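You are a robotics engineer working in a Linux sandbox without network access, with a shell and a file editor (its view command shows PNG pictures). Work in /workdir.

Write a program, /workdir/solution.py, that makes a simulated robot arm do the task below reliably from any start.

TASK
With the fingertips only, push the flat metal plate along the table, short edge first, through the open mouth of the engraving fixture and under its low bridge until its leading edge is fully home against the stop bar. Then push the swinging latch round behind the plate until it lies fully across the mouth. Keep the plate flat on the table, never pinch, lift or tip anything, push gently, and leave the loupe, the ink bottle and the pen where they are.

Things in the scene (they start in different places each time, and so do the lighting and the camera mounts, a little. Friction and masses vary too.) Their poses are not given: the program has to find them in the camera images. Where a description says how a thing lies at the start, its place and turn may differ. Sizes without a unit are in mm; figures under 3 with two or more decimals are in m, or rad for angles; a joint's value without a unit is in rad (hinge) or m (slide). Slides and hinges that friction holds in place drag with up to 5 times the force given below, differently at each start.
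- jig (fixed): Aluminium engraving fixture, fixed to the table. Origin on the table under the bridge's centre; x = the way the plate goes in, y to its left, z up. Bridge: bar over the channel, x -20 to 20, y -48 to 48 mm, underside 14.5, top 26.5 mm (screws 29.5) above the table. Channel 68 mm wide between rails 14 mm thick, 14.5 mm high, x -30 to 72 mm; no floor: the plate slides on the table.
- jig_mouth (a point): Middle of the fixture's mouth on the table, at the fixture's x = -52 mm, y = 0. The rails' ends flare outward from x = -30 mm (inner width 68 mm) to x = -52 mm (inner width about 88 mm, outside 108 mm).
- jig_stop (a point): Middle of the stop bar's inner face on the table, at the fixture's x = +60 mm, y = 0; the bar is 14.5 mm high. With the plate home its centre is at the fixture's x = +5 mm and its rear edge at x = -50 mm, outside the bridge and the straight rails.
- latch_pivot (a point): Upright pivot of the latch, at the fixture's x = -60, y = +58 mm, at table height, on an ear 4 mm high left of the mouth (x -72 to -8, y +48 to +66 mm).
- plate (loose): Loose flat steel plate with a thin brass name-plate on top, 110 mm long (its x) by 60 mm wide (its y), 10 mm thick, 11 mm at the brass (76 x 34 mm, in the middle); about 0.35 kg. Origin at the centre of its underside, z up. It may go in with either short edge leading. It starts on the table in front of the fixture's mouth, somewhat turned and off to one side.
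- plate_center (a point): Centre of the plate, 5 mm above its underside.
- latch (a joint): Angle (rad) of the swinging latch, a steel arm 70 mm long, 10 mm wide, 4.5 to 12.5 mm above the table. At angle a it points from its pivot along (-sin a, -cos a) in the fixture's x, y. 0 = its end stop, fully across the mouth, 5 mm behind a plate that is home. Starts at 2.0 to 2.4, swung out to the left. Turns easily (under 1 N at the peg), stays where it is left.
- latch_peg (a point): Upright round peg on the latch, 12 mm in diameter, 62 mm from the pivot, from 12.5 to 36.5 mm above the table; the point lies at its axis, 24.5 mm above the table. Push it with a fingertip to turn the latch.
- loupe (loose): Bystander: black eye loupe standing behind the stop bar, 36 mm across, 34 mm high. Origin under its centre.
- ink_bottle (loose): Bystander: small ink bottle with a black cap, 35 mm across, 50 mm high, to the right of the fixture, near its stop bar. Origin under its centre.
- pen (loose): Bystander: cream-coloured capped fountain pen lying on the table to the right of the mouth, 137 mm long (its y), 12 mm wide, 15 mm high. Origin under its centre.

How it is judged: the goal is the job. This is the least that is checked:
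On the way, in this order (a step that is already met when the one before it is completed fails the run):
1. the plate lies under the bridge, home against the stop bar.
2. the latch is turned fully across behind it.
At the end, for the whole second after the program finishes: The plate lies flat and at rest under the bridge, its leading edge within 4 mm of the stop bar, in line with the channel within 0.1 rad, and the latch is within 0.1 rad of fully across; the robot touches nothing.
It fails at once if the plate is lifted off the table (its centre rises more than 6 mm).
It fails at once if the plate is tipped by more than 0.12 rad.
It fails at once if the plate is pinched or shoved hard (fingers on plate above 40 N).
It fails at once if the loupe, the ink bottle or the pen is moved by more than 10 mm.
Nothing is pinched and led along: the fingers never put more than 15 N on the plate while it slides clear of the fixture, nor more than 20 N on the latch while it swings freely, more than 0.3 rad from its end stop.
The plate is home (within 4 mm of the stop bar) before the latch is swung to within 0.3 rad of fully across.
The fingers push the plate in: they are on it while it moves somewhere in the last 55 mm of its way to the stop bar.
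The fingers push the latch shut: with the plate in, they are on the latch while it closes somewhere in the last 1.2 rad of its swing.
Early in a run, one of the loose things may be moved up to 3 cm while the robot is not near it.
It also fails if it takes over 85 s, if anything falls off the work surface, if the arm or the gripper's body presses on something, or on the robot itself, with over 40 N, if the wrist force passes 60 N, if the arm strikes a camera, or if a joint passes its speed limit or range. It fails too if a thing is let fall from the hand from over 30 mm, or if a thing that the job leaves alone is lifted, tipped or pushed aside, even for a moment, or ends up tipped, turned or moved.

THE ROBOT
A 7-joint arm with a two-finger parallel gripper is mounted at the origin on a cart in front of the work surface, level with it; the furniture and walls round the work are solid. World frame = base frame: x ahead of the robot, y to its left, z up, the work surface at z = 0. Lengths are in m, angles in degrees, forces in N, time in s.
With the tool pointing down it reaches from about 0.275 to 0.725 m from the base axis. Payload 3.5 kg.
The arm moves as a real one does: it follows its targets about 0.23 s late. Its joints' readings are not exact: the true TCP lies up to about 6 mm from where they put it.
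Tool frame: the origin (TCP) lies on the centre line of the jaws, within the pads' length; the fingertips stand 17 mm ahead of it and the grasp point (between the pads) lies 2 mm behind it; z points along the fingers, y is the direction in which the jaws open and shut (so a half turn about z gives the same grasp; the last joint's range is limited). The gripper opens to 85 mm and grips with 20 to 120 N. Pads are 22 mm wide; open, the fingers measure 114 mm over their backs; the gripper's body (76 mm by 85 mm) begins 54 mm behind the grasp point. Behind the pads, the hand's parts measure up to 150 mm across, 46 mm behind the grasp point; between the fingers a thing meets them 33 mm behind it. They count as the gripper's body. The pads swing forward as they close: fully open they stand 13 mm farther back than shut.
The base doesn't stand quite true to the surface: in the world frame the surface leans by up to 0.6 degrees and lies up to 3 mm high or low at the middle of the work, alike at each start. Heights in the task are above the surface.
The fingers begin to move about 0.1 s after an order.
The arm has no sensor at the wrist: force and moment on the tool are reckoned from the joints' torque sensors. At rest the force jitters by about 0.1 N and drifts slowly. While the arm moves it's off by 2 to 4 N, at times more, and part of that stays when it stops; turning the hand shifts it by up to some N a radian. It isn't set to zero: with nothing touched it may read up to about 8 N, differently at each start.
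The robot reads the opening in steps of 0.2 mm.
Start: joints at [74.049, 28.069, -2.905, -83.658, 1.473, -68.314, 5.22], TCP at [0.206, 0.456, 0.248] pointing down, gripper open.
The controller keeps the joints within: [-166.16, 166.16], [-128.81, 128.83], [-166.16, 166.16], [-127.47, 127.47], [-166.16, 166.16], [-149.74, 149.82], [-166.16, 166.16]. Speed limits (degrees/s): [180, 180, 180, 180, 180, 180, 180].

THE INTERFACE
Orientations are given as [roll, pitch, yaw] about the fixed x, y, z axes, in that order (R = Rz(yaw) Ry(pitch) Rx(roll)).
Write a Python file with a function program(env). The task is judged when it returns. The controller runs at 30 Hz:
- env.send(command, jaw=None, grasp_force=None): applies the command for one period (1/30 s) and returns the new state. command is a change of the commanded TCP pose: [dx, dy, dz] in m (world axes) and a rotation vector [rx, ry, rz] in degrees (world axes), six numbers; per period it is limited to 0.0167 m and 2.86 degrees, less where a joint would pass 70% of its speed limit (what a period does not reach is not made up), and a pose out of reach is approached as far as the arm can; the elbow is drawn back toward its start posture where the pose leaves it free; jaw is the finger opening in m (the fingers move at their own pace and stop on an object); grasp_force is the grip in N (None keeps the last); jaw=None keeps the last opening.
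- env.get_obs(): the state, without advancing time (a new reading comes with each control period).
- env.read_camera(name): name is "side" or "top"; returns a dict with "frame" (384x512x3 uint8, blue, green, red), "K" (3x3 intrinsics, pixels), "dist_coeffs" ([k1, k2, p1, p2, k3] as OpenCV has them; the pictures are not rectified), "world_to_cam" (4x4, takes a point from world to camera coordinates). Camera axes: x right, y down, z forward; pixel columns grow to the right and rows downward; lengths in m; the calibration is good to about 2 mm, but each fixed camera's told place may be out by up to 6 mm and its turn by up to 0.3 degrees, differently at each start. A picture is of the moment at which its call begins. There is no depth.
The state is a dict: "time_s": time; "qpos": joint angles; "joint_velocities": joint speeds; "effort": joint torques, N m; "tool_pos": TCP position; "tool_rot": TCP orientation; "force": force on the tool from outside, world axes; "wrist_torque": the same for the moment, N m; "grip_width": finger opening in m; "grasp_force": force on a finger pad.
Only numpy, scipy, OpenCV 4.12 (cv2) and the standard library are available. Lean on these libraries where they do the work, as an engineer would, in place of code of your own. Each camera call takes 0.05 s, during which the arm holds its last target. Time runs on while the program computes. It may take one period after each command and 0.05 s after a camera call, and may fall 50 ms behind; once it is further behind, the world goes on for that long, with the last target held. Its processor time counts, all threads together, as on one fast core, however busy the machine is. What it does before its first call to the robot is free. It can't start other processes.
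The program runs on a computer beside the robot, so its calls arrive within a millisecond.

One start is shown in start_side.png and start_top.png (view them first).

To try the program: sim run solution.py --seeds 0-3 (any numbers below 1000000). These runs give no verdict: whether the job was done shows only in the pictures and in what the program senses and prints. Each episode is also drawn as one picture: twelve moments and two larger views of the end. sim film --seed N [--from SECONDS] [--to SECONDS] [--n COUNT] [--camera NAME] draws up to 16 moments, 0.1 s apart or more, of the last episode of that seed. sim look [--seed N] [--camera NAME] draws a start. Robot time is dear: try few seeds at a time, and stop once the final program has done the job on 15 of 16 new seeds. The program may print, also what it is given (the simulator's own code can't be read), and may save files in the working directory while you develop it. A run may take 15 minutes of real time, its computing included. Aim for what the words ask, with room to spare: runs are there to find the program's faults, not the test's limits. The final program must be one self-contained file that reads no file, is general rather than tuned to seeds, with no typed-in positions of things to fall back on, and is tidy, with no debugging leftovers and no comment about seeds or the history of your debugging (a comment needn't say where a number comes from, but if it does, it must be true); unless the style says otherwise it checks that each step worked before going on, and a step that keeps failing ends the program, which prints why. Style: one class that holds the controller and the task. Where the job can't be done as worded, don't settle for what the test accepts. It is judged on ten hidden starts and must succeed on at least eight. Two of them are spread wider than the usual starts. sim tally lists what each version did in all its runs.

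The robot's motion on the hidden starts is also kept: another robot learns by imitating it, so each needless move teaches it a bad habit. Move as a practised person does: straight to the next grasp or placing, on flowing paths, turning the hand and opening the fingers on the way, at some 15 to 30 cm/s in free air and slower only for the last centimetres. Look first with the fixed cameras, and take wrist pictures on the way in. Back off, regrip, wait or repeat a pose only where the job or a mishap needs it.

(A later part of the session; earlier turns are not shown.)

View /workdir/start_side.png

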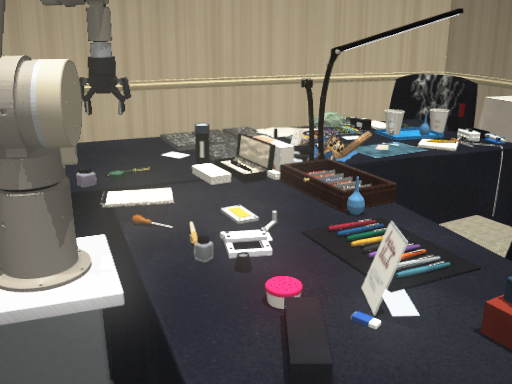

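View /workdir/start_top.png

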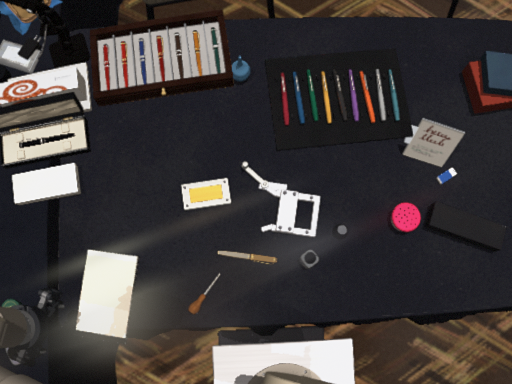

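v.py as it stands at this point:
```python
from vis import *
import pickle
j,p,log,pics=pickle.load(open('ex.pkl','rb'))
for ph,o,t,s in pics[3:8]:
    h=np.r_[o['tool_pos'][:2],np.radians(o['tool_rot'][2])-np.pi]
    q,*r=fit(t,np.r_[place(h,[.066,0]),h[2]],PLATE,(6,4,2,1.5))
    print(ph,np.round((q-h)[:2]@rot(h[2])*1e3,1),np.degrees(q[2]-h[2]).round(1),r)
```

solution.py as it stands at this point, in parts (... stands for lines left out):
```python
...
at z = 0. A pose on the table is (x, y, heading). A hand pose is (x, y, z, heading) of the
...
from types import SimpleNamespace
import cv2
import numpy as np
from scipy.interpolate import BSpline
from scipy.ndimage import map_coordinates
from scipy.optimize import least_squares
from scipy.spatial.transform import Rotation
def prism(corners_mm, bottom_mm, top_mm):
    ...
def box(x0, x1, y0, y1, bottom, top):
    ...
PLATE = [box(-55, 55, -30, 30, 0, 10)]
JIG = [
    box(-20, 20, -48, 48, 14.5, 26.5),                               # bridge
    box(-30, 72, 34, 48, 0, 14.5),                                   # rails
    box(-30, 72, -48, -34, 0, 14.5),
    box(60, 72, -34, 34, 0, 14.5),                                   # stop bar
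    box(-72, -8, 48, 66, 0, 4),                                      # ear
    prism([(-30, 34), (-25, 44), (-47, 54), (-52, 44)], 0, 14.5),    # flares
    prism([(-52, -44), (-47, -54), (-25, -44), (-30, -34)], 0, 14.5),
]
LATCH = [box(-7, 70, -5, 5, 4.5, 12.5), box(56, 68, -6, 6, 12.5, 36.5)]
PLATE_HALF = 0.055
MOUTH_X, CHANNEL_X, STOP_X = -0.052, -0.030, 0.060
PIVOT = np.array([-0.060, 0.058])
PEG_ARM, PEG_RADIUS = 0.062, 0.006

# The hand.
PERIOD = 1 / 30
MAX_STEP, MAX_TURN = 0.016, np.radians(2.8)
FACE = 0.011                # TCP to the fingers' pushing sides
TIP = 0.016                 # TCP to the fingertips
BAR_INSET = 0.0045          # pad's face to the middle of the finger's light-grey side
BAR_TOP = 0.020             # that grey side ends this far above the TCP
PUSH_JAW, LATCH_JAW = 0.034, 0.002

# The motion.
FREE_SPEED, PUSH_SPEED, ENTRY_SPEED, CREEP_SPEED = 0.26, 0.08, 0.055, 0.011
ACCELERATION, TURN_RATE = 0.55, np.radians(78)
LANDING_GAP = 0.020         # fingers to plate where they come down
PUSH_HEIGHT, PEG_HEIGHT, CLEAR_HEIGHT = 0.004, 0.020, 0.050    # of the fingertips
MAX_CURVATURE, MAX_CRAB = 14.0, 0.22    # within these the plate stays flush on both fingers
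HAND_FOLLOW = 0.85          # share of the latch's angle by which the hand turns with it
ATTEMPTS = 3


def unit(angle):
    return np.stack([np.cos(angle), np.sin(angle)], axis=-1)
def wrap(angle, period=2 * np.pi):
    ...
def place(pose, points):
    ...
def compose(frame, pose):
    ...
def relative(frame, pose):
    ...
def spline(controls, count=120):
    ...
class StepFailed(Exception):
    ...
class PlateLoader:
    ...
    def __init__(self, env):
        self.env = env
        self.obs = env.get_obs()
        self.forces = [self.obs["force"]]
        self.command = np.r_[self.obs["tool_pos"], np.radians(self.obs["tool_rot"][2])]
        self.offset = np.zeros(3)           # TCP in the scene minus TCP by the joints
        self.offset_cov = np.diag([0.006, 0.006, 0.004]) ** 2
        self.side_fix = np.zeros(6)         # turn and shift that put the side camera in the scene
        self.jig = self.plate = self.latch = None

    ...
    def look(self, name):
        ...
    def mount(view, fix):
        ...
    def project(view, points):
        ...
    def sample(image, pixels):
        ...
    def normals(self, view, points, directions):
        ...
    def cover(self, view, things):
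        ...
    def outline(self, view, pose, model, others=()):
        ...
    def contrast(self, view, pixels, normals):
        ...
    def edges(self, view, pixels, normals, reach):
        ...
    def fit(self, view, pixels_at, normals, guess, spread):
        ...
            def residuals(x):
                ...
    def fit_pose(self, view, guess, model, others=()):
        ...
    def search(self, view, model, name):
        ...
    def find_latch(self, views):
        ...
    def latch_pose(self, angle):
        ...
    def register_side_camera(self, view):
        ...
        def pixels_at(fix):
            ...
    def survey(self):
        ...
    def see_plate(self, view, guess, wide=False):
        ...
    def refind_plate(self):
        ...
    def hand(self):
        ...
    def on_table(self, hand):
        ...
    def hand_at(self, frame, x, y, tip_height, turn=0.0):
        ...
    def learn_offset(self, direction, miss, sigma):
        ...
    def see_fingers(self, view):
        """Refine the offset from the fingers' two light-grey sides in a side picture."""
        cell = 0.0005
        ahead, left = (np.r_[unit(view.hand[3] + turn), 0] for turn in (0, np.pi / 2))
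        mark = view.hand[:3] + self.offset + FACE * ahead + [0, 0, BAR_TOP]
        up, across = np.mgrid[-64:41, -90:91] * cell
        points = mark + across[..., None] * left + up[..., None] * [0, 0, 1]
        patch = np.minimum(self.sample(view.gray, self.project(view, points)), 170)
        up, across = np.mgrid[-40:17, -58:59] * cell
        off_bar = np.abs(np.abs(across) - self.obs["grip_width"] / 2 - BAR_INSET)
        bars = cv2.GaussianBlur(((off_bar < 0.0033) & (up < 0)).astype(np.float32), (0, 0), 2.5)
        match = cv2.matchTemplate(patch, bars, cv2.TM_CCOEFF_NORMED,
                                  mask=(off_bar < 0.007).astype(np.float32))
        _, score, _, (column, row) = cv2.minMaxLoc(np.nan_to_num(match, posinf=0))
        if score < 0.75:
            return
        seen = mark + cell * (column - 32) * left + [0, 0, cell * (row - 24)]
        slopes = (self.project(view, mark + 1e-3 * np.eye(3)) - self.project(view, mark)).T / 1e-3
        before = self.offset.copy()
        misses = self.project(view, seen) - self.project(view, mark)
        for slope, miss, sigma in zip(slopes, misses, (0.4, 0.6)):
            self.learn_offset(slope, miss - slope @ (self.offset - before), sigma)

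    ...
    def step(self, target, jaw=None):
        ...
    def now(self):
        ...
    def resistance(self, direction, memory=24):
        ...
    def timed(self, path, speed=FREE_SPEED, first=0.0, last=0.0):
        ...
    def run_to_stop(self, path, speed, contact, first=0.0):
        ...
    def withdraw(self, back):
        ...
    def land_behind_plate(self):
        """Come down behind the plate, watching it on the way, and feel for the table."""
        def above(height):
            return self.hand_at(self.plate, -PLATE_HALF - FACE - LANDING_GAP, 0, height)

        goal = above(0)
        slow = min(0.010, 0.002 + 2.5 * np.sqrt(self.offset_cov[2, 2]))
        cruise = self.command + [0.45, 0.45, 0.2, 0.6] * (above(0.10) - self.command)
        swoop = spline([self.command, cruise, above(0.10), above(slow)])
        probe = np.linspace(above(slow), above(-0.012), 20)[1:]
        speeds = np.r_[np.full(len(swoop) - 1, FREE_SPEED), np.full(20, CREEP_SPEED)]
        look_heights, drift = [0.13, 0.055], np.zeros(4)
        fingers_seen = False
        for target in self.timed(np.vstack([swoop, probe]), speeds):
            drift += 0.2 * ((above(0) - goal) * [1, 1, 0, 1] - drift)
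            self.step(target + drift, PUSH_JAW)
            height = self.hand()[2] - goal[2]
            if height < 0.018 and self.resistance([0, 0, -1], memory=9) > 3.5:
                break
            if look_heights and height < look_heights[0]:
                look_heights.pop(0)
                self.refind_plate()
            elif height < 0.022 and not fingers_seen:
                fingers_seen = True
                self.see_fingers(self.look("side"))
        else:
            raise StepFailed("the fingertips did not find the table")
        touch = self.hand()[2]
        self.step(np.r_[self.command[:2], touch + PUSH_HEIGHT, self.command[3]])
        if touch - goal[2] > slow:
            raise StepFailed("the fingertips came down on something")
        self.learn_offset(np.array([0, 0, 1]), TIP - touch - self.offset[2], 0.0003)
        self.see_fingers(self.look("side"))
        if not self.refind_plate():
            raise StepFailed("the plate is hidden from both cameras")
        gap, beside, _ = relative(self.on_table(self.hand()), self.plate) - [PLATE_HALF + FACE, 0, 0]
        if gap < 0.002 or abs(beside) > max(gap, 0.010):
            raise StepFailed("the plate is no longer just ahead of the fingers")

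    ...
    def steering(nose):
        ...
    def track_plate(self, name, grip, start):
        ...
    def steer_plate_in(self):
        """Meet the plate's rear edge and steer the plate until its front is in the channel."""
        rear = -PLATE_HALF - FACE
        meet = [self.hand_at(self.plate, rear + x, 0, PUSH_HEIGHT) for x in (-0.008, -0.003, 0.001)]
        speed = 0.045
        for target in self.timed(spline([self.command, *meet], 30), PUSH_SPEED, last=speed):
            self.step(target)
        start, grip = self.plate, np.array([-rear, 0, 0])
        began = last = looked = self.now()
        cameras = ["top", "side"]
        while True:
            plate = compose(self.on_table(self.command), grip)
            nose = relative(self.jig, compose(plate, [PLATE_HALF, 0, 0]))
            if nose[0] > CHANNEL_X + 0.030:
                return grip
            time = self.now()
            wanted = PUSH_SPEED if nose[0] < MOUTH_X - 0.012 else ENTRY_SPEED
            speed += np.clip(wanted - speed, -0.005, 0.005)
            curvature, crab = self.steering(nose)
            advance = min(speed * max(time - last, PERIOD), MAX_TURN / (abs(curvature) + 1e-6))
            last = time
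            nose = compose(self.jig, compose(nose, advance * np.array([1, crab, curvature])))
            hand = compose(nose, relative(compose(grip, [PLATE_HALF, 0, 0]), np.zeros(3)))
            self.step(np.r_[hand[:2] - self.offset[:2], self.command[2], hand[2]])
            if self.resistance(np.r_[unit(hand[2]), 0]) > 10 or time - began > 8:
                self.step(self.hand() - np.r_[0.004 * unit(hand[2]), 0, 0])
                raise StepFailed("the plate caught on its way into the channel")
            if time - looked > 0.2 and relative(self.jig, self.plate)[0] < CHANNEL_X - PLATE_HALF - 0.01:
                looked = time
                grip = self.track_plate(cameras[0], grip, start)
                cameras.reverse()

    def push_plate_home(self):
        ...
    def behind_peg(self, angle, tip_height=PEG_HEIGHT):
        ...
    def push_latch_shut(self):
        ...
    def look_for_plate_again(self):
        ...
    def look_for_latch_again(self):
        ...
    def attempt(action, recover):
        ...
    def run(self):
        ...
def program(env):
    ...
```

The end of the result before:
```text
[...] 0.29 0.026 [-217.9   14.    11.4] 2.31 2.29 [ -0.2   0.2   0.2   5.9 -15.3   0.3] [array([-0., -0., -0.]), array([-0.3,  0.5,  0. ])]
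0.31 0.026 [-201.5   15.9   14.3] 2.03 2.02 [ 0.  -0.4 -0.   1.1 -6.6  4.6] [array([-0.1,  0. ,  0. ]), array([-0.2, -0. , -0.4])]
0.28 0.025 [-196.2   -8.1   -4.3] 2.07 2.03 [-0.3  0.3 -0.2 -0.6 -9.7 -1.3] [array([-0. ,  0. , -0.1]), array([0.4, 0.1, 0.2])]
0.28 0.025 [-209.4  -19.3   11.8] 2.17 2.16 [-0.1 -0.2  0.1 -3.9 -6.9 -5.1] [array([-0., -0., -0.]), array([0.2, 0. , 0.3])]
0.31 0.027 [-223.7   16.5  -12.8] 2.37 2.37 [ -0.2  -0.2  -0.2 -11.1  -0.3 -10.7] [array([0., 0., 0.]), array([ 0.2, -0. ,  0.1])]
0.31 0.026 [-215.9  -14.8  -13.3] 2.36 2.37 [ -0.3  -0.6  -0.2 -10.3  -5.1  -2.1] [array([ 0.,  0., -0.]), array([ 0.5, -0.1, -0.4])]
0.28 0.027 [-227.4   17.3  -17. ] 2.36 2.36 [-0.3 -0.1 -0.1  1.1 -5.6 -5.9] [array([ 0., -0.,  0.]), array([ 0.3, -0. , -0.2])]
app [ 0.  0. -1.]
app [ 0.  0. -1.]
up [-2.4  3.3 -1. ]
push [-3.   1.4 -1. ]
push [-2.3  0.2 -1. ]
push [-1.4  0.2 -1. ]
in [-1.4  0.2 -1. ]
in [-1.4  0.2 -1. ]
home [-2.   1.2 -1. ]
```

```bash
cd /workdir; sed -i '/self.jig\[2\] = self.command\[3\] + np.pi/d' solution.py
cat > tail.py <<'E'

import pickle,hashlib
np.set_printoptions(precision=1,suppress=True,linewidth=200)
KK=np.array([1e3,1e3,57.3])
class Dev(PlateLoader):
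    def __init__(s,env):
        s.log=[];s.views=[];s.ph='';s.marks=[];super().__init__(env)
    def step(s,t,jaw=None):
        super().step(t,jaw);s.log.append((s.ph,s.command.copy(),s.obs,s.offset.copy()))
    def look(s,n):
        v=super().look(n);s.views.append((s.ph,s.obs,v,s.offset.copy()));return v
    def say(s,*a): print(f'{s.now():.2f}',*a)
    def survey(s):
        super().survey();s.say('jig',s.jig*KK,'plate',relative(s.jig,s.plate)*KK,'latch',round(s.latch,2));s.p0=s.plate
    def refind_plate(s):
        r=super().refind_plate()
        if not r or np.abs(relative(s.p0,s.plate)*KK).max()>1.5 or s.views[-1][2].name=='side': s.say('refind',r,s.views[-1][2].name,relative(s.p0,s.plate)*KK)
        return r
    def land_behind_plate(s):
        s.ph='land';super().land_behind_plate();s.o1=s.offset.copy();s.say('landed',s.offset*1e3,np.sqrt(np.diag(s.offset_cov))*1e3);s.ph='steer'
    def track_plate(s,n,g,st):
        p=s.plate;r=super().track_plate(n,g,st)
        if VERB: s.say(n,'seen' if s.plate is not p else 'HID',relative(s.jig,compose(s.plate,[.055,0,0]))*KK,'grip',r*KK,'off',s.offset*1e3)
        s.marks.append(n[0].upper() if s.plate is not p else '.')
        return r
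    def steer_plate_in(s):
        g=super().steer_plate_in();s.say('in',''.join(s.marks),'nose',relative(s.jig,compose(s.plate,[.055,0,0]))*KK,'grip',g*KK,'doff',(s.offset-s.o1)*1e3);s.ph='home';return g
    def run_to_stop(s,*a):
        if s.ph=='loop':s.ph='swing'
        r=super().run_to_stop(*a);s.say('stop',None if r is None else round(r*1e3,1));return r
    def push_latch_shut(s):
        s.ph='loop';super().push_latch_shut();s.ph='end'
    def report(s):
        out=[]
        F=np.array([l[2]['force'] for l in s.log]);ph=np.array([l[0] for l in s.log]);F=F-F[0]
        for p in dict.fromkeys(ph): out.append(f"{p} {np.hypot(*F[ph==p][:,:2].T).max():.0f}/{F[ph==p][:,2].max():.0f}")
        s.say('F xy/z',' '.join(out),'q7',np.round([f(l[2]['qpos'][6] for l in s.log) for f in(min,max)]))
        s.ph='check'
        for t in s.timed(np.linspace(s.command,[.3,.42,.2,s.command[3]],30),.4): s.step(t)
        for _ in range(5): s.step(s.command)
        v=s.look('top');a=s.find_latch([v])
        u=np.arange(.025,.060,.00025);shot=s.env.read_camera('top')['frame'].astype(np.float32)
        P=place(s.jig,np.array([[[x,y,.011] for x in u] for y in(-.008,0,.008)]))
        yl=s.sample(shot[...,2]-shot[...,0],s.project(v,P)).mean(0)
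        e=u[np.argmax(yl<(yl[:20].mean()+yl[-20:].mean())/2)]
        print('RESULT gap mm %.1f latch %.3f'%((.043-e)*1e3,a))
        for w in s.views: w[2].gray=w[2].gray.astype(np.uint8)
        k='%d_%d'%tuple(np.round(s.jig[:2]*1e3))
        pickle.dump((s.jig,s.p0,s.log,s.views),open(f'/workdir/logs/{k}.pkl','wb'));print(k)
def program(env):
    d=Dev(env);d.run();d.report()
E
mkdir -p logs; mk(){ (cat solution.py; echo "VERB=$1"; cat tail.py) > dev.py; }; mk 1; sim run dev.py --seeds 8-9
```

```text
seed 8: ran (15.9 s, 0.27 s of it while the program computed)
  peaks (forces smoothed over 0.04 s; joint_speed as a share of its limit): {'wrist_N': 19.32, 'joint_speed': 0.44}
  printed:
    0.37 jig [438.1 -90.4 -89.3] plate [-196.2   -8.1   -4.3] latch 2.07
    3.75 landed [-3.6  5.3 -0.5] [1.2 3.  0.3]
    4.47 top seen [-129.2  -11.8   -2.4] grip [66.   0.6  0.1] off [-5.4 -0.9 -0.4]
    4.68 side seen [-114.6  -10.7    2.8] grip [66.   0.5  0.6] off [-5.4 -0.8 -0.3]
    4.90 top seen [-97.9  -8.8   6.1] grip [66.   0.7  0.4] off [-5.5 -1.2 -0.3]
    5.12 side seen [-81.7  -4.1   7.9] grip [66.   0.5  0.9] off [-5.4 -1.1 -0.1]
    5.33 top seen [-66.4  -1.3   5.6] grip [66.   0.7  0.6] off [-5.4 -1.1 -0.1]
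    5.55 side seen [-51.    1.2   4.6] grip [66.   0.7  1.1] off [-5.4 -0.9 -0. ]
    5.77 top seen [-37.8   0.5   2. ] grip [66.   0.8  0.7] off [-5.4 -1.  -0. ]
    6.20 in TSTSTST nose [-37.8   0.5   2. ] grip [66.   0.8  0.7] doff [-1.8 -6.3  0.5]
    7.60 stop 0.5
    11.57 stop 1.1
    The plate is home and the latch is shut.
    12.47 F xy/z land 3/14 steer 5/11 home 9/5 loop 11/6 swing 12/8 end 14/10 q7 [-93.   7.]
    RESULT gap mm 1.0 latch 0.059
    438_-90
seed 9: ran (16.14 s, 0.29 s of it while the program computed)
  peaks (forces smoothed over 0.04 s; joint_speed as a share of its limit): {'wrist_N': 13.75, 'joint_speed': 0.45}
  printed:
    0.39 jig [525.1  16.5 -89.5] plate [-201.5   15.9   14.3] latch 2.03
    3.81 landed [ 3.7  4.6 -0.2] [1.8 4.1 0.3]
    4.53 top seen [-142.2   27.9   10.9] grip [66.  -0.9  0.2] off [ 3.1  2.5 -0.2]
    4.74 side seen [-127.4   29.2    1.7] grip [66.  -0.9  0.4] off [ 3.2  2.7 -0.1]
    4.96 top seen [-115.    24.9   -8.1] grip [66.  -1.7  0.4] off [ 3.3  2.9 -0.1]
    5.17 side seen [-96.8  19.3 -14.5] grip [66.  -1.6  0.3] off [3.5 2.8 0. ]
    5.39 top seen [-83.8  11.3 -15. ] grip [66.  -1.9  0.2] off [3.6 3.  0. ]
    5.61 side seen [-65.4   6.7 -11.2] grip [66.  -1.3  0.5] off [3.6 3.  0.1]
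    5.83 top seen [-51.4   2.2  -8. ] grip [66.  -1.6  0.4] off [3.7 3.  0.1]
    6.04 side seen [-38.2   3.2  -5. ] grip [66.  -1.   0.6] off [3.7 3.  0.3]
    6.51 in TSTSTSTS nose [-38.2   3.2  -5. ] grip [66.  -1.   0.6] doff [ 0.  -1.5  0.5]
    7.97 stop 0.8
    11.94 stop 1.1
    The plate is home and the latch is shut.
    12.84 F xy/z land 4/8 steer 6/8 home 11/2 loop 12/2 swing 11/6 end 12/6 q7 [-77.  24.]
    RESULT gap mm 0.2 latch 0.046
    525_16
seed 8 drawn, picture: /workdir/pics/film_17_8.png
seed 9 drawn, picture: /workdir/pics/film_17_9.png
2 run
```

```bash
cd /workdir; cat > v.py <<'E'
from solution import *
import pickle,sys
np.set_printoptions(precision=1,suppress=True,linewidth=200)
L=PlateLoader.__new__(PlateLoader);out=[]
for k in sys.argv[1:]:
    jig,p0,log,views=pickle.load(open(f'logs/{k}.pkl','rb'))
    v=views[-1][2];Y,X=np.mgrid[.08:-.08:-.00025,-.1:.09:.00025]
    im=cv2.remap(v.gray,L.project(v,place(jig,np.dstack([X,Y,X*0+.0125]))).astype(np.float32),None,cv2.INTER_CUBIC)
    im=cv2.cvtColor(im,cv2.COLOR_GRAY2BGR)
    for x in(-.065,-.055,-.05,.06): im[::4,int((x+.1)/.00025)]=(0,0,255)
    out.append(im)
cv2.imwrite('m.png',np.hstack(out))
for i,(ph,c,o,off) in enumerate(log):
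    if ph!='check' and i%3==0: print(ph,f"{o['time_s']:.2f}",place([0,0,-jig[2]],o['tool_pos']+off-[*jig[:2],.016])*1e3,round(np.degrees(wrap(np.radians(o['tool_rot'][2])-jig[2]-np.pi))),place([0,0,-jig[2]],o['force']),round(o['grip_width']*1e3), round(np.linalg.norm(o['tool_pos']-log[i-1][2]['tool_pos'])/(o['time_s']-log[i-1][2]['time_s'])*1e3))
E
python3 v.py 438_-90 525_16
```

View /workdir/m.png

```text
land 0.42 [-442.9 -316.2  232.1] -25 [ 1.3 -2.  -1.5] 85 -8
land 0.53 [-443.  -316.3  232.1] -25 [ 1.3 -2.2 -1.7] 82 0
land 0.62 [-442.5 -315.1  232.1] -24 [ 1.  -3.2 -2.8] 69 23
land 0.72 [-441.2 -310.4  232. ] -24 [ 1.2 -3.6 -2.8] 54 65
land 0.82 [-436.6 -301.3  230.6] -22 [ 0.7 -3.7 -2.6] 39 117
land 0.93 [-430.6 -288.7  228.5] -20 [ 0.2 -3.5 -2.3] 34 158
land 1.02 [-422.3 -271.4  224.2] -18 [ 0.4 -2.5 -3.2] 34 214
land 1.12 [-412.1 -251.2  217.9] -15 [ 0.6 -3.1 -3. ] 34 243
land 1.23 [-401.3 -229.9  210.3] -12 [-1.  -3.2 -2. ] 34 254
land 1.32 [-390.4 -208.3  201.8] -9 [ 1.5 -2.3 -2.1] 34 258
land 1.43 [-378.9 -187.1  191.9] -6 [ 0.4 -3.8 -2.8] 34 261
land 1.52 [-367.3 -166.6  180.8] -4 [ 0.4 -1.9 -3.1] 34 260
land 1.62 [-356.8 -145.6  169.7] -1 [-0.2 -3.4 -3.7] 34 260
land 1.73 [-346.4 -125.1  157.6] 1 [-0.1 -5.1 -3.1] 34 260
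land 1.82 [-336.2 -105.1  144.4] 4 [ 0.6 -2.3 -2. ] 34 261
land 1.93 [-326.3  -85.7  130.1] 6 [-0.9 -3.1 -0.9] 34 261
land 2.08 [-312.   -58.5  106.5] 8 [-0.  -1.9 -3.6] 34 252
land 2.17 [-305.   -43.2   91.4] 10 [-1.  -2.  -1.1] 34 235
land 2.27 [-296.6  -27.5   70.9] 12 [-0.8 -2.1 -3.2] 34 274
land 2.38 [-289.9  -16.6   50.9] 13 [-2.1 -3.7 -2.1] 34 220
land 2.52 [-285.    -8.6   27.9] 14 [-1.3 -3.1 -3. ] 34 126
land 2.67 [-285.1   -5.9   16. ] 14 [-1.1 -2.2 -2.1] 34 70
land 2.77 [-285.8   -5.4   12.4] 14 [-1.  -2.7 -2.4] 34 29
land 2.88 [-285.9   -4.7   10.3] 14 [-1.9 -2.2 -2.3] 34 21
land 2.98 [-284.5   -3.8    8.8] 14 [-1.9 -2.4 -1.9] 34 23
land 3.08 [-283.7   -3.5    7.3] 14 [-1.8 -2.2 -2. ] 34 16
land 3.17 [-283.9   -3.8    5.8] 14 [-2.3 -1.3 -2.6] 34 14
land 3.27 [-284.1   -4.1    4.6] 14 [-2.3 -1.7 -3. ] 34 13
land 3.38 [-284.2   -4.2    3.4] 14 [-1.5 -2.  -3.6] 34 12
land 3.48 [-284.3   -4.2    2.2] 14 [-1.1 -1.5 -3.7] 34 11
land 3.58 [-284.3   -4.3    1.1] 14 [-1.4 -1.  -3.3] 34 11
land 3.67 [-284.3   -4.2    0.2] 14 [-1.2 -3.9  4.5] 34 5
steer 3.88 [-288.8   -0.6    0.1] 14 [-0.8 -1.6 -0.4] 34 4
steer 3.98 [-288.6   -1.     1. ] 14 [-1.2 -1.2 -3.5] 34 16
steer 4.08 [-288.1   -0.4    3.2] 14 [-4.  -0.3 -3.8] 34 26
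steer 4.17 [-282.7   -0.9    4. ] 14 [-2.7 -2.3 -4.3] 34 70
steer 4.28 [-274.6   -0.5    4.1] 14 [-2.1 -2.3 -2.7] 34 82
steer 4.38 [-267.8    1.5    4.4] 13 [-2.7 -3.  -2.4] 34 65
steer 4.47 [-263.5    7.3    5.5] 11 [-2.4 -4.5 -4.2] 34 90
steer 4.62 [-253.    21.4    5.5] 4 [-0.3 -3.1 -1.5] 34 114
steer 4.78 [-244.2   34.6    5.2] -3 [-1.9 -3.9 -1.3] 34 110
steer 4.88 [-236.3   42.5    5.1] -7 [-1.  -1.9 -0.4] 34 101
steer 5.03 [-224.    50.1    5. ] -13 [-0.6 -2.8 -1.1] 34 100
steer 5.12 [-216.3   51.7    5. ] -15 [-1.5 -1.6 -2.6] 34 73
steer 5.28 [-203.9   47.9    3.5] -16 [-0.2 -2.2 -1. ] 34 86
steer 5.42 [-194.1   39.8    3.9] -14 [-0.6 -0.  -4.1] 34 92
steer 5.53 [-187.7   34.1    4.2] -12 [ 0.2 -1.  -4.7] 34 80
steer 5.67 [-176.3   25.2    4.8] -10 [-0.2  0.2 -3.8] 34 95
steer 5.78 [-170.8   21.1    4.9] -8 [-1.  -0.2 -3.9] 34 62
steer 5.92 [-162.7   16.6    4.9] -6 [-0.8 -1.9 -3.8] 34 54
steer 6.08 [-155.4   13.3    5. ] -5 [-1.8 -1.8 -1.4] 34 60
steer 6.17 [-150.    11.1    5. ] -4 [-2.  -1.8 -1.8] 34 50
steer 6.28 [-144.7    9.6    4.9] -3 [-1.  -0.9 -2.4] 34 61
steer 6.38 [-138.8    8.2    4.8] -3 [-1.1 -1.9 -2.5] 34 58
steer 6.47 [-133.4    7.2    4.7] -2 [-1.6 -0.9 -2. ] 34 54
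home 6.58 [-128.1    6.4    4.7] -2 [-2.8 -1.3 -1.9] 34 54
home 6.67 [-122.7    5.7    4.6] -2 [-2.6 -1.1 -1.3] 34 55
home 6.78 [-116.2    5.2    4.6] -2 [-2.6 -2.4 -1.8] 34 73
home 6.88 [-107.9    4.8    4.7] -1 [-1.1 -2.4 -1.7] 34 84
home 6.97 [-100.     4.4    4.7] -1 [-1.5 -2.4 -1.1] 34 78
home 7.08 [-92.1   4.1   4.8] -1 [-1.6 -2.2 -1.5] 34 79
home 7.17 [-84.2   3.8   4.8] -1 [-1.4 -1.1 -1.6] 34 80
home 7.28 [-76.2   3.4   4.8] -1 [-3.4 -1.8 -3. ] 34 80
home 7.38 [-69.1   3.1   4.8] -1 [-0.5 -1.6 -1.7] 34 62
home 7.47 [-65.3   2.9   4.8] -1 [-1.6 -2.4 -2.1] 34 27
home 7.58 [-63.6   2.8   4.7] -1 [-2.2 -2.  -1.2] 34 15
home 7.67 [-62.1   2.8   4.7] -1 [-2.2 -2.  -1.3] 34 14
home 7.78 [-60.8   2.7   4.7] -1 [-2.2 -1.7 -1.4] 34 13
home 7.88 [-60.3   2.7   4.7] -1 [-5.  -2.4 -0.9] 34 0
home 7.97 [-60.1   2.7   4.7] -1 [-9.1 -3.2  0.4] 34 1
loop 8.07 [-59.9   2.7   4.7] -1 [-9.6 -2.9  0. ] 34 1
loop 8.18 [-60.2   2.5   5. ] -1 [-1.8 -2.5 -4.4] 34 6
loop 8.28 [-62.3   2.8   6.8] -1 [ 0.9 -2.1 -4. ] 34 44
loop 8.38 [-67.4   3.2  11.7] -2 [ 0.4 -3.5 -4.3] 34 92
loop 8.47 [-69.2   8.2  22. ] -6 [ 1.  -3.  -4.1] 21 121
loop 8.57 [-68.5  15.7  31.1] -12 [-0.9 -2.9 -3.3] 6 122
loop 8.68 [-67.4  23.9  36.7] -19 [ 0.4 -2.2 -3.7] 2 83
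loop 8.78 [-66.2  31.4  38.8] -27 [ 2.2 -1.5 -2.9] 2 80
loop 8.88 [-65.2  39.4  39.7] -34 [ 1.7 -2.2 -3.4] 2 83
loop 8.97 [-64.5  47.8  39.8] -42 [ 2.3 -2.3 -3.9] 2 85
loop 9.07 [-64.4  56.4  39.5] -50 [ 3.  -4.4 -1.4] 2 87
loop 9.18 [-64.9  65.2  38.7] -58 [ 2.3 -3.8 -0.7] 2 90
loop 9.28 [-65.9  74.3  37.7] -65 [ 3.7 -4.5 -3.2] 2 93
loop 9.38 [-67.6  83.6  36.4] -73 [ 3.7 -4.9 -3.5] 2 96
loop 9.47 [-70.1  92.8  34.8] -81 [ 4.3 -4.5 -1.8] 2 98
loop 9.57 [-73.4 102.   32.7] -89 [ 4.2 -6.3 -2.8] 2 101
loop 9.68 [-78.6 110.3  29.6] -96 [ 4.4 -6.2 -1.4] 2 105
loop 9.78 [-87.3 114.2  24.9] -102 [ 4.  -5.6 -2.2] 2 112
swing 9.88 [-96.1 112.3  21.8] -105 [ 5.5 -4.6 -3.1] 2 86
swing 9.97 [-101.9  111.    20.3] -104 [ 4.6 -3.4 -3.7] 2 64
swing 10.07 [-107.9  104.8   19. ] -100 [ 5.2 -4.2 -3.5] 2 94
swing 10.18 [-114.    97.6   19.3] -94 [ 4.7 -2.9 -2.6] 2 94
swing 10.28 [-119.    89.    19.6] -87 [ 3.4 -3.2 -3.4] 2 103
swing 10.38 [-122.8   79.3   19.8] -80 [ 3.7 -1.6 -4.3] 2 104
swing 10.47 [-125.    69.1   20. ] -72 [ 3.1 -2.9 -4.2] 2 106
swing 10.57 [-126.2   58.6   20.2] -64 [ 3.4 -1.6 -3.4] 2 104
swing 10.68 [-125.2   48.3   20.3] -56 [ 1.9 -1.8 -4.3] 2 104
swing 10.78 [-122.4   38.4   20.5] -49 [ 1.7 -1.8 -2.6] 2 103
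swing 10.88 [-117.9   29.1   20.7] -41 [ 0.  -1.4 -3.2] 2 103
swing 10.97 [-112.    20.6   20.8] -33 [ 0.1 -1.8 -2.7] 2 103
swing 11.07 [-104.9   13.2   20.9] -25 [ 0.5 -2.8 -3.5] 2 103
swing 11.18 [-96.7   7.   21. ] -18 [-0.8 -3.2 -2.4] 2 103
swing 11.28 [-88.5   2.4  21.2] -11 [-0.7 -2.5 -2.3] 2 86
swing 11.38 [-82.9  -0.   21.4] -7 [ 0.1 -1.4 -2.9] 2 48
swing 11.47 [-80.   -1.   21.5] -4 [-0.1 -1.7 -3.1] 2 24
swing 11.57 [-78.9  -1.4  21.3] -3 [-0.1 -1.7 -2.9] 2 6
swing 11.68 [-78.5  -1.4  21.2] -2 [-0.6 -1.9 -3.4] 2 8
swing 11.78 [-76.5  -1.8  21.5] -2 [-0.1 -2.4 -4. ] 2 24
swing 11.88 [-76.   -2.   21.3] -1 [-4.8 -1.4 -0.4] 2 4
end 11.97 [-75.8  -2.   21.1] -1 [-9.9 -2.7  4.9] 2 1
end 12.07 [-76.   -1.9  21.2] -1 [-4.7 -4.6  2.1] 2 6
end 12.18 [-76.5  -1.9  21.8] -1 [ 1.2 -1.8 -3.9] 2 11
end 12.28 [-79.7  -2.2  24.5] -2 [ 1.5 -1.1 -4.6] 2 54
end 12.38 [-84.2  -2.5  32.5] -2 [ 0.4 -2.  -3.8] 2 120
end 12.47 [-88.7  -0.8  46. ] -1 [ 0.4 -2.4 -2.4] 2 148
end 12.57 [-92.9   0.4  58.1] -1 [ 1.  -0.9 -2.4] 2 114
end 12.68 [-96.    0.4  65.3] -1 [ 0.6 -2.1 -2.6] 2 60
end 12.78 [-97.4  -0.1  68. ] -1 [ 1.  -2.2 -3.2] 2 20
```

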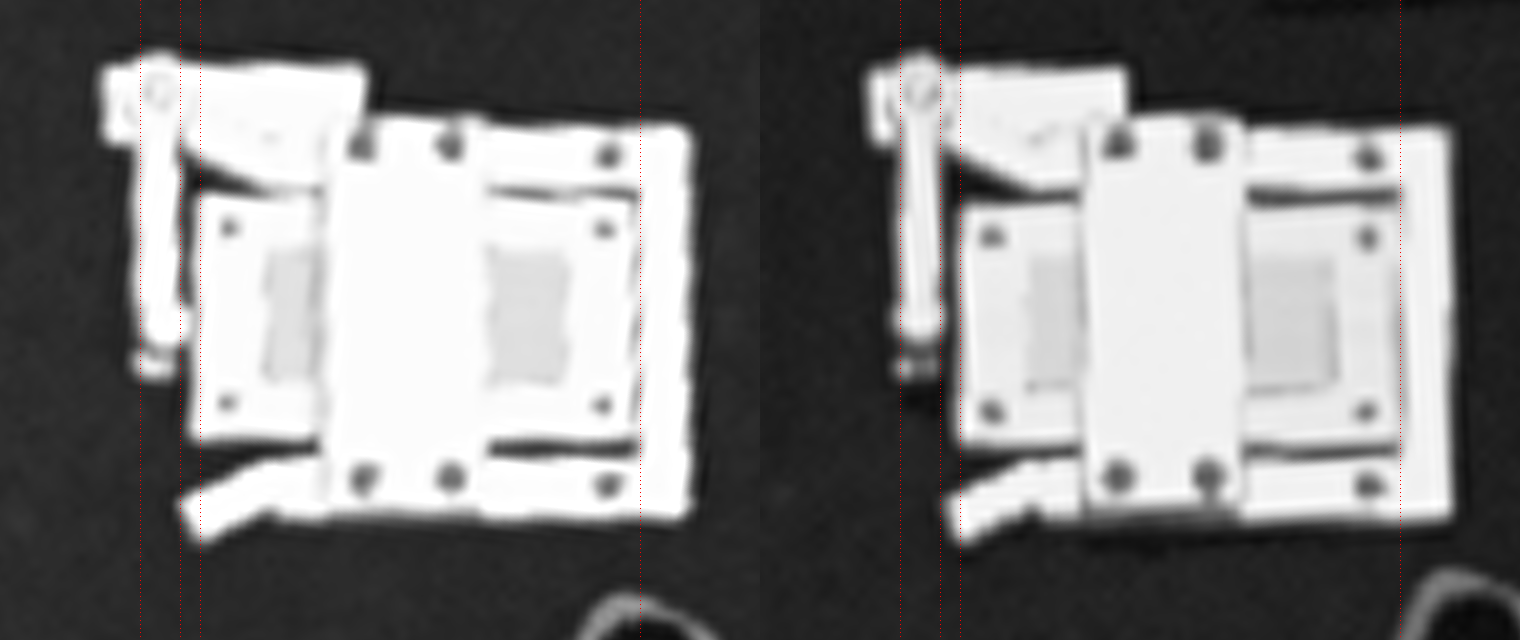

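```bash
cd /workdir; cat > c.py <<'E'
import solution
from solution import *
import pickle,glob
np.set_printoptions(precision=1,suppress=True,linewidth=200)
L=PlateLoader.__new__(PlateLoader)
mm=cv2.minMaxLoc
for f in sorted(glob.glob('logs/*.pkl')):
    jig,p0,log,views=pickle.load(open(f,'rb'))
    off=[l[3] for l in log if l[0]=='home'][0].copy();off[2]=[l[3] for l in log if l[0]=='steer'][0][2]
    r=[]
    for ph,o,v,_ in views[2:]:
        if v.name!='side' or ph=='check':continue
        v.gray=v.gray.astype(np.float32);L.obs=o;L.offset=off.copy();L.offset_cov=np.eye(3)*1e-6
        def spy(m):
            q=mm(m);r.append(f'{ph[0]}{q[1]:.2f}({(q[3][0]-32)/2},{(q[3][1]-24)/2})');return q
        cv2.minMaxLoc=spy;L.see_fingers(v)
    print(f[5:],off*1e3,*r)
E
python3 c.py
```

```text
438_-90.pkl [-5.4 -1.  -0.5] l0.98(0.0,2.5) l0.98(0.0,2.5) s0.97(0.0,2.0) s0.97(0.0,2.0) s0.98(0.0,2.5)
525_16.pkl [ 3.7  3.  -0.2] l0.70(-1.0,2.5) l0.92(-0.5,2.0) s0.97(-0.5,2.5) s0.98(0.0,2.0) s0.98(0.0,2.0) s0.97(0.0,2.5)
```

```bash
cd /workdir; python3 - <<'E'
s=open('solution.py').read()
s=s.replace("BAR_TOP = 0.020  ","BAR_TOP = 0.0222 ")
s=s.replace("""        slow = min(0.010, 0.002 + 2.5 * np.sqrt(self.offset_cov[2, 2]))
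""","""        slow = 0.002 + 1.5 * np.sqrt(self.offset_cov[2, 2])
""")
s=s.replace("""        if touch - goal[2] > slow:
            raise StepFailed("the fingertips came down on something")
""","""        if touch - goal[2] > slow + 0.001:
            raise StepFailed("the fingertips came down on something")
""")
open('solution.py','w').write(s)
s=open('tail.py').read()
s=s.replace("a=s.find_latch([v])","""u=np.arange(-.085,-.058,.00025)
        g=s.sample(v.gray,s.project(v,place(s.jig,np.array([[[x,y,.0125] for x in u] for y in(.008,.011,.014)])))).mean(0)
        a=(-.0655-u[np.argmax(g>(g.min()+g.max())/2)])/.047""")
open('tail.py','w').write(s)
E
cat > mk.sh <<'E'
(cat solution.py; echo "VERB=${1:-0}"; cat ${2:-tail.py}) > dev.py
E
sh mk.sh; sim run dev.py --seeds 20-25 | grep -v -E "printed:|drawn"
```

```text
seed 20: ran (16.0 s, 0.27 s of it while the program computed)
  peaks (forces smoothed over 0.04 s; joint_speed as a share of its limit): {'wrist_N': 15.8, 'joint_speed': 0.44}
    0.37 jig [469.7  -9.3 -95.2] plate [-214.2  -22.9   16.9] latch 2.28
    3.45 landed [-5.3 -2.2 -0.1] [1.3 3.3 0.3]
    6.17 in TSTSTSTST nose [-32.9   1.3  -0.8] grip [66.   0.7  0.6] doff [-0.4 -2.9  0.1]
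    7.60 stop 0.4
    11.80 stop 1.0
    The plate is home and the latch is shut.
    12.70 F xy/z land 7/13 steer 6/12 home 9/4 loop 11/5 swing 11/6 end 12/9 q7 [-75.  33.]
    RESULT gap mm 0.5 latch 0.005
    470_-9
seed 21: ran (16.49 s, 0.29 s of it while the program computed)
  peaks (forces smoothed over 0.04 s; joint_speed as a share of its limit): {'wrist_N': 11.72, 'joint_speed': 0.42}
    0.39 jig [ 466.5   19.5 -105.3] plate [-206.4   18.5  -13.2] latch 2.37
    3.81 landed [ 2.3  5.9 -0.4] [1.5 3.4 0.3]
    6.53 in TSTSTSTST nose [-29.4   0.9  -0.1] grip [66.   0.6  0.3] doff [0.1 0.7 0.1]
    7.96 stop 0.1
    12.32 stop 1.0
    The plate is home and the latch is shut.
    13.22 F xy/z land 3/8 steer 5/11 home 10/3 loop 11/3 swing 9/2 end 12/2 q7 [-62.  47.]
    RESULT gap mm -0.0 latch -0.000
    467_20
seed 22: ran (16.05 s, 0.25 s of it while the program computed)
  peaks (forces smoothed over 0.04 s; joint_speed as a share of its limit): {'wrist_N': 14.6, 'joint_speed': 0.45}
    0.35 jig [494.6 -28.8 -92.5] plate [-212.4   18.8   11.8] latch 2.03
    3.60 landed [-5.5 -0.9 -0.4] [1.4 3.4 0.3]
    6.38 in TSTSTSTST nose [-33.5   1.3  -3.8] grip [66.  -2.1  0.3] doff [ 0.3 -0.5 -0.1]
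    7.82 stop 0.8
    11.78 stop 1.1
    The plate is home and the latch is shut.
    12.68 F xy/z land 4/11 steer 4/12 home 8/2 loop 10/2 swing 9/8 end 11/10 q7 [-79.  21.]
    RESULT gap mm 1.2 latch 0.021
    495_-29
seed 23: ran (16.43 s, 0.28 s of it while the program computed)
  peaks (forces smoothed over 0.04 s; joint_speed as a share of its limit): {'wrist_N': 12.75, 'joint_speed': 0.44}
    0.38 jig [ 545.7   69.4 -104.7] plate [-203.5   13.7   -9.8] latch 2.28
    4.00 landed [-1.1 -1.2 -0.4] [2.1 4.2 0.3]
    6.53 in TSTSTSTS nose [-36.3   0.5  -0.2] grip [66.  -0.8  0.1] doff [-1.1 -1.4  0.1]
    8.03 stop 0.8
    12.27 stop 1.0
    The plate is home and the latch is shut.
    13.17 F xy/z land 4/9 steer 6/12 home 9/3 loop 11/1 swing 10/2 end 11/0 q7 [-54.  55.]
    RESULT gap mm -1.0 latch -0.021
    546_69
seed 24: ran (16.22 s, 0.26 s of it while the program computed)
  peaks (forces smoothed over 0.04 s; joint_speed as a share of its limit): {'wrist_N': 12.26, 'joint_speed': 0.43}
    0.36 jig [474.3  66.8 -95.4] plate [-207.4    0.4  -14.3] latch 2.31
    3.58 landed [-12.3   2.6   0. ] [1.8 4.1 0.3]
    6.36 in TSTSTSTST nose [-33.6   0.7  -0.2] grip [66.   6.7  0.7] doff [ 1.6  6.2 -0.1]
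    7.89 stop 1.6
    12.16 stop 1.1
    The plate is home and the latch is shut.
    13.06 F xy/z land 4/9 steer 5/10 home 8/2 loop 9/2 swing 9/2 end 11/1 q7 [-66.  42.]
    RESULT gap mm -0.0 latch -0.016
    474_67
seed 25: ran (16.53 s, 0.28 s of it while the program computed)
  peaks (forces smoothed over 0.04 s; joint_speed as a share of its limit): {'wrist_N': 16.78, 'joint_speed': 0.45}
    0.38 jig [489.3 -89.4 -98.5] plate [-229.4  -16.5    9.8] latch 2.07
    3.67 landed [-10.    1.1  -0.6] [1.4 3.1 0.3]
    6.57 in TSTSTSTSTS nose [-31.2   2.1  -0. ] grip [66.   0.2  0.9] doff [ 0.3 -0.9  0. ]
    8.13 stop 1.9
    12.13 stop 1.1
    The plate is home and the latch is shut.
    13.03 F xy/z land 7/12 steer 8/15 home 10/6 loop 12/7 swing 11/11 end 13/12 q7 [-81.  21.]
    RESULT gap mm 0.2 latch -0.011
    489_-89
6 run
```

```bash
cd /workdir; python3 c.py; cat > v2.py <<'E'
from solution import *
import pickle,sys
L=PlateLoader.__new__(PlateLoader);rows=[]
for k in sys.argv[1:]:
    jig,p0,log,views=pickle.load(open(f'logs/{k}.pkl','rb'))
    out=[]
    for ph,o,v,off in views[2:11]:
        c=L.project(v,np.r_[v.hand[:2]+off[:2]+unit(v.hand[3])*.04,.02])
        im=cv2.resize(cv2.getRectSubPix(v.gray,(100,100),tuple(c)),None,fx=2,fy=2,interpolation=cv2.INTER_CUBIC)
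        cv2.putText(im,f"{ph} {o['time_s']:.1f}",(2,14),0,.5,255);out.append(im)
    rows.append(np.hstack(out))
cv2.imwrite('m.png',np.vstack(rows))
E
python3 v2.py 474_67 546_69 489_-89 438_-90 525_16
```

View /workdir/m.png

```text
438_-90.pkl [-5.4 -1.  -0.5] l0.98(0.0,0.5) l0.98(0.0,0.5) s0.97(0.0,0.0) s0.97(0.0,0.0) s0.98(0.0,0.0)
467_20.pkl [ 2.4  6.7 -0.4] l0.92(0.5,0.5) l0.94(0.5,1.0) s0.95(0.0,1.0) s0.97(0.0,0.0) s0.98(0.0,1.0) s0.96(0.0,0.0)
470_-9.pkl [-5.7 -5.  -0.1] l0.94(-0.5,0.0) l0.94(-1.0,1.0) s0.96(-0.5,0.0) s0.95(-0.5,0.5) s0.96(0.0,0.5) s0.96(0.0,0.5)
474_67.pkl [-10.7   8.8   0. ] l0.43(0.0,-12.0) l0.83(0.0,-2.5) s0.95(0.0,-1.0) s0.96(0.0,0.0) s0.97(0.0,0.0) s0.96(0.0,0.0)
489_-89.pkl [-9.7  0.2 -0.6] l0.96(-1.0,0.0) l0.96(-1.0,0.0) s0.97(-1.0,0.0) s0.98(-0.5,0.0) s0.97(-0.5,0.0) s0.99(0.0,0.0) s0.98(0.0,0.0)
495_-29.pkl [-5.2 -1.4 -0.4] l0.96(-0.5,-1.0) l0.96(-0.5,0.5) s0.98(0.0,0.0) s0.97(0.0,-0.5) s0.97(0.0,-0.5) s0.98(0.0,-0.5)
525_16.pkl [ 3.7  3.  -0.2] l0.70(-1.0,0.0) l0.92(-0.5,0.0) s0.97(-0.5,0.5) s0.98(0.0,0.0) s0.98(0.0,0.0) s0.97(0.0,0.0)
546_69.pkl [-2.1 -2.6 -0.4] l0.74(0.5,-2.0) l0.95(0.5,0.0) s0.97(0.0,0.5) s0.98(0.0,0.0) s0.98(0.0,0.5) s0.98(0.0,0.5)
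```

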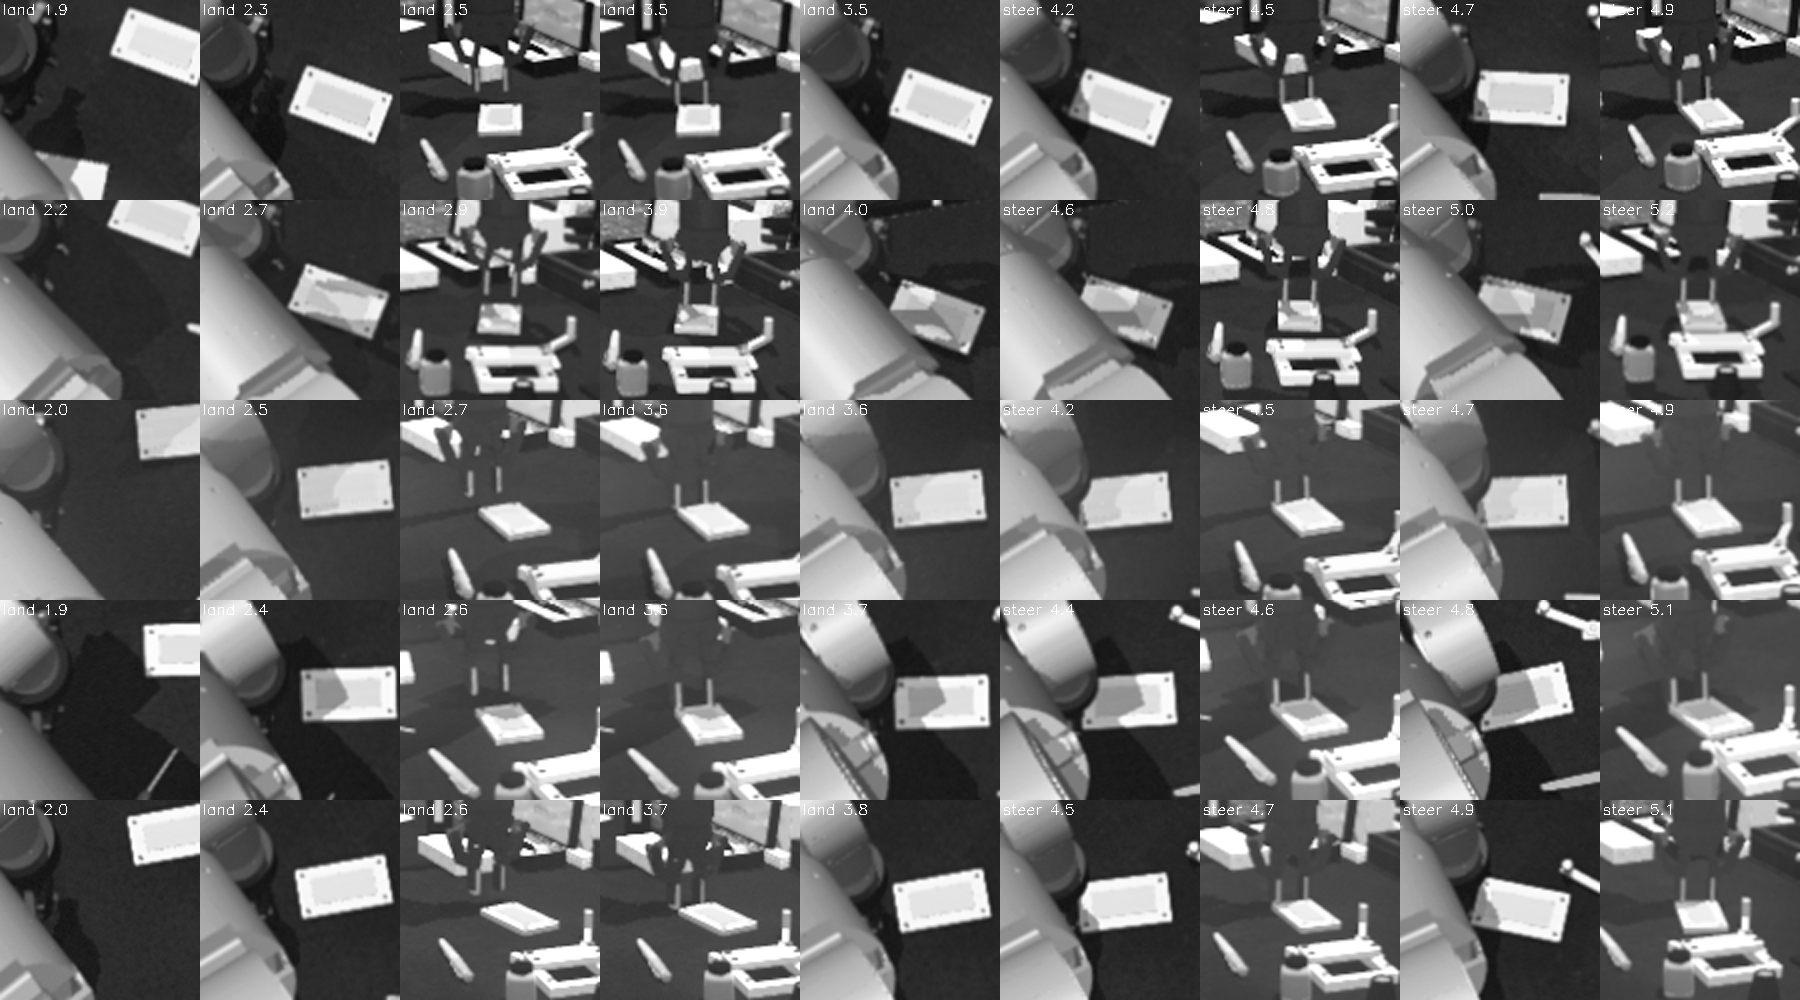

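```bash
cd /workdir; python3 - <<'E'
s=open('solution.py').read()
def rep(a,b):
    global s
    assert a in s,a
    s=s.replace(a,b)
rep("np.diag([0.006, 0.006, 0.004])","np.diag([0.007, 0.007, 0.004])")
rep("np.mgrid[-64:41, -90:91]","np.mgrid[-64:41, -102:103]")
rep("(column - 32)","(column - 44)")
rep("""        for slope, miss, sigma in zip(slopes, misses, (0.4, 0.6)):
            self.learn_offset(slope, miss - slope @ (self.offset - before), sigma)""",
"""        for slope, miss in zip(slopes, misses):
            self.learn_offset(slope, miss - slope @ (self.offset - before), 0.3 + 2 * (1 - score))""")
rep("""        meet = [self.hand_at(self.plate, rear + x, 0, PUSH_HEIGHT) for x in (-0.008, -0.003, 0.001)]
""","""        ahead = unit(self.plate[2])
        doubt = np.sqrt(ahead @ self.offset_cov[:2, :2] @ ahead)
        meet = [self.hand_at(self.plate, rear + x, 0, PUSH_HEIGHT)
                for x in (-0.009, -0.004, max(0.001, 1.5 * doubt - 0.002))]
""")
rep("14.0, 0.22","18.0, 0.28")
open('solution.py','w').write(s)
t=open('tail.py').read()
t=t.replace("def program(env):\n    d=Dev(env)","""class Hard(Dev):
    def survey(s):
        super().survey();n=relative(s.jig,compose(s.plate,[.055,0,0]));s.sg=np.sign(n[1]+.05*n[2]);s.n0=n
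        s.plate=s.plate+[.022,-.02,.1]
    def steering(s,nose):
        if nose[0]<s.n0[0]+.016: return 18*s.sg,.28*s.sg
        return super().steering(nose)
def program(env):
    d=Hard(env)""")
open('tail2.py','w').write(t)
E
sed -i 's/\[0\]-32/[0]-44/' c.py; sh mk.sh 1 tail2.py; sim run dev.py --seeds 22,24 | grep -v -E "printed:"
```

```text
seed 22: ran (19.53 s, 0.25 s of it while the program computed)
  peaks (forces smoothed over 0.04 s; joint_speed as a share of its limit): {'wrist_N': 18.02, 'joint_speed': 0.45}
    0.35 jig [494.6 -28.8 -92.5] plate [-212.4   18.8   11.8] latch 2.03
    3.67 landed [-5.7 -1.3 -0.4] [1.2 2.6 0.3]
    4.32 top seen [-154.2   33.8   15.1] grip [66.   0.1  0.2] off [-5.9 -2.  -0.4]
    4.53 side seen [-141.3   39.4   25.7] grip [66.   0.1  1. ] off [-5.9 -2.1 -0.4]
    4.75 top seen [-130.4   41.5   18.5] grip [66.  -0.8 -0.2] off [-6.  -2.3 -0.4]
    4.97 side seen [-117.    43.2    8.4] grip [66.  -1.7  0.6] off [-5.9 -2.3 -0.4]
    5.18 top seen [-105.6   38.4   -6.2] grip [66.  -2.5  0.3] off [-5.6 -1.7 -0.4]
    5.40 side seen [-90.   30.6 -18.3] grip [66.  -3.6  0.3] off [-5.5 -2.  -0.5]
    Trying again: the plate caught on its way into the channel.
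    6.72 refind True top [ 93.1  -7.6 -33.1]
    6.80 refind True top [ 93.1  -7.6 -33. ]
    7.45 refind True top [ 93.2  -7.6 -33. ]
    8.23 refind True top [ 93.2  -7.7 -33. ]
    8.23 landed [-5.3 -1.8 -0.8] [0.6 0.7 0.2]
    8.88 top seen [-66.7  10.8 -20.3] grip [66.  0.  0.] off [-5.3 -1.8 -0.8]
    9.10 side seen [-52.7   7.7 -15.1] grip [66.   0.4  0.5] off [-5.3 -2.  -0.8]
    9.32 top seen [-43.8   4.4 -11.5] grip [66.   0.6  0.2] off [-5.3 -1.8 -0.8]
    9.53 side seen [-32.5   3.4  -7.6] grip [66.   0.7  0.4] off [-5.2 -1.7 -0.8]
    9.87 in TSTSTSTSTS nose [-32.5   3.4  -7.6] grip [66.   0.7  0.4] doff [0.1 0.2 0. ]
    11.33 stop 1.1
    15.27 stop 1.0
    The plate is home and the latch is shut.
    16.17 F xy/z land 5/13 steer 20/12 home 8/4 loop 10/6 swing 9/6 end 11/9 q7 [-79.  21.]
    RESULT gap mm 1.2 latch 0.021
    495_-29
seed 24: ran (16.56 s, 0.26 s of it while the program computed)
  peaks (forces smoothed over 0.04 s; joint_speed as a share of its limit): {'wrist_N': 13.35, 'joint_speed': 0.43}
    0.36 jig [474.3  66.8 -95.4] plate [-207.4    0.4  -14.3] latch 2.31
    3.64 landed [-12.    2.3   0. ] [2.3 4.6 0.3]
    4.36 top seen [-153.7  -13.3  -14.4] grip [66.  0.  0.] off [-12.    2.3   0. ]
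    4.58 side seen [-143.4  -27.3  -27.6] grip [66.  -4.6 -1.4] off [-11.4   6.4   0.1]
    4.79 top seen [-129.9  -25.5  -17.2] grip [66.  -3.6 -0.4] off [-10.7   8.6  -0. ]
    5.01 side seen [-114.9  -23.4   -4.1] grip [66.  -2.1  0.2] off [-10.7   8.4  -0. ]
    5.22 top seen [-104.6  -20.3    7.8] grip [66.  -1.5  0.4] off [-10.7   8.4  -0. ]
    5.44 side seen [-87.3 -12.2  14.3] grip [66.  -0.9  0.7] off [-10.7   8.2  -0. ]
    5.66 top seen [-74.8  -7.3  12.9] grip [66.  -1.   0.4] off [-10.7   8.3  -0. ]
    5.88 side seen [-55.6   0.3   9.7] grip [66.  -0.3  0.8] off [-10.8   8.   -0.1]
    6.09 top seen [-45.9  -0.8   5.9] grip [66.  -0.8  0.5] off [-10.7   8.5  -0.1]
    6.31 side HID [-45.9  -0.8   5.9] grip [66.  -0.8  0.5] off [-10.7   8.5  -0.1]
    6.53 top seen [-22.    1.5   2.1] grip [66.  -1.   0.6] off [-10.6   8.6  -0.1]
    6.66 in TSTSTSTST.T nose [-22.    1.5   2.1] grip [66.  -1.   0.6] doff [ 1.3  6.3 -0.1]
    8.19 stop 1.8
    12.49 stop 1.1
    The plate is home and the latch is shut.
    13.39 F xy/z land 4/8 steer 5/10 home 7/2 loop 9/2 swing 9/1 end 11/1 q7 [-66.  43.]
    RESULT gap mm -0.0 latch -0.016
    474_67
seed 22 drawn, picture: /workdir/pics/film_25_22.png
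seed 24 drawn, picture: /workdir/pics/film_25_24.png
2 run
```

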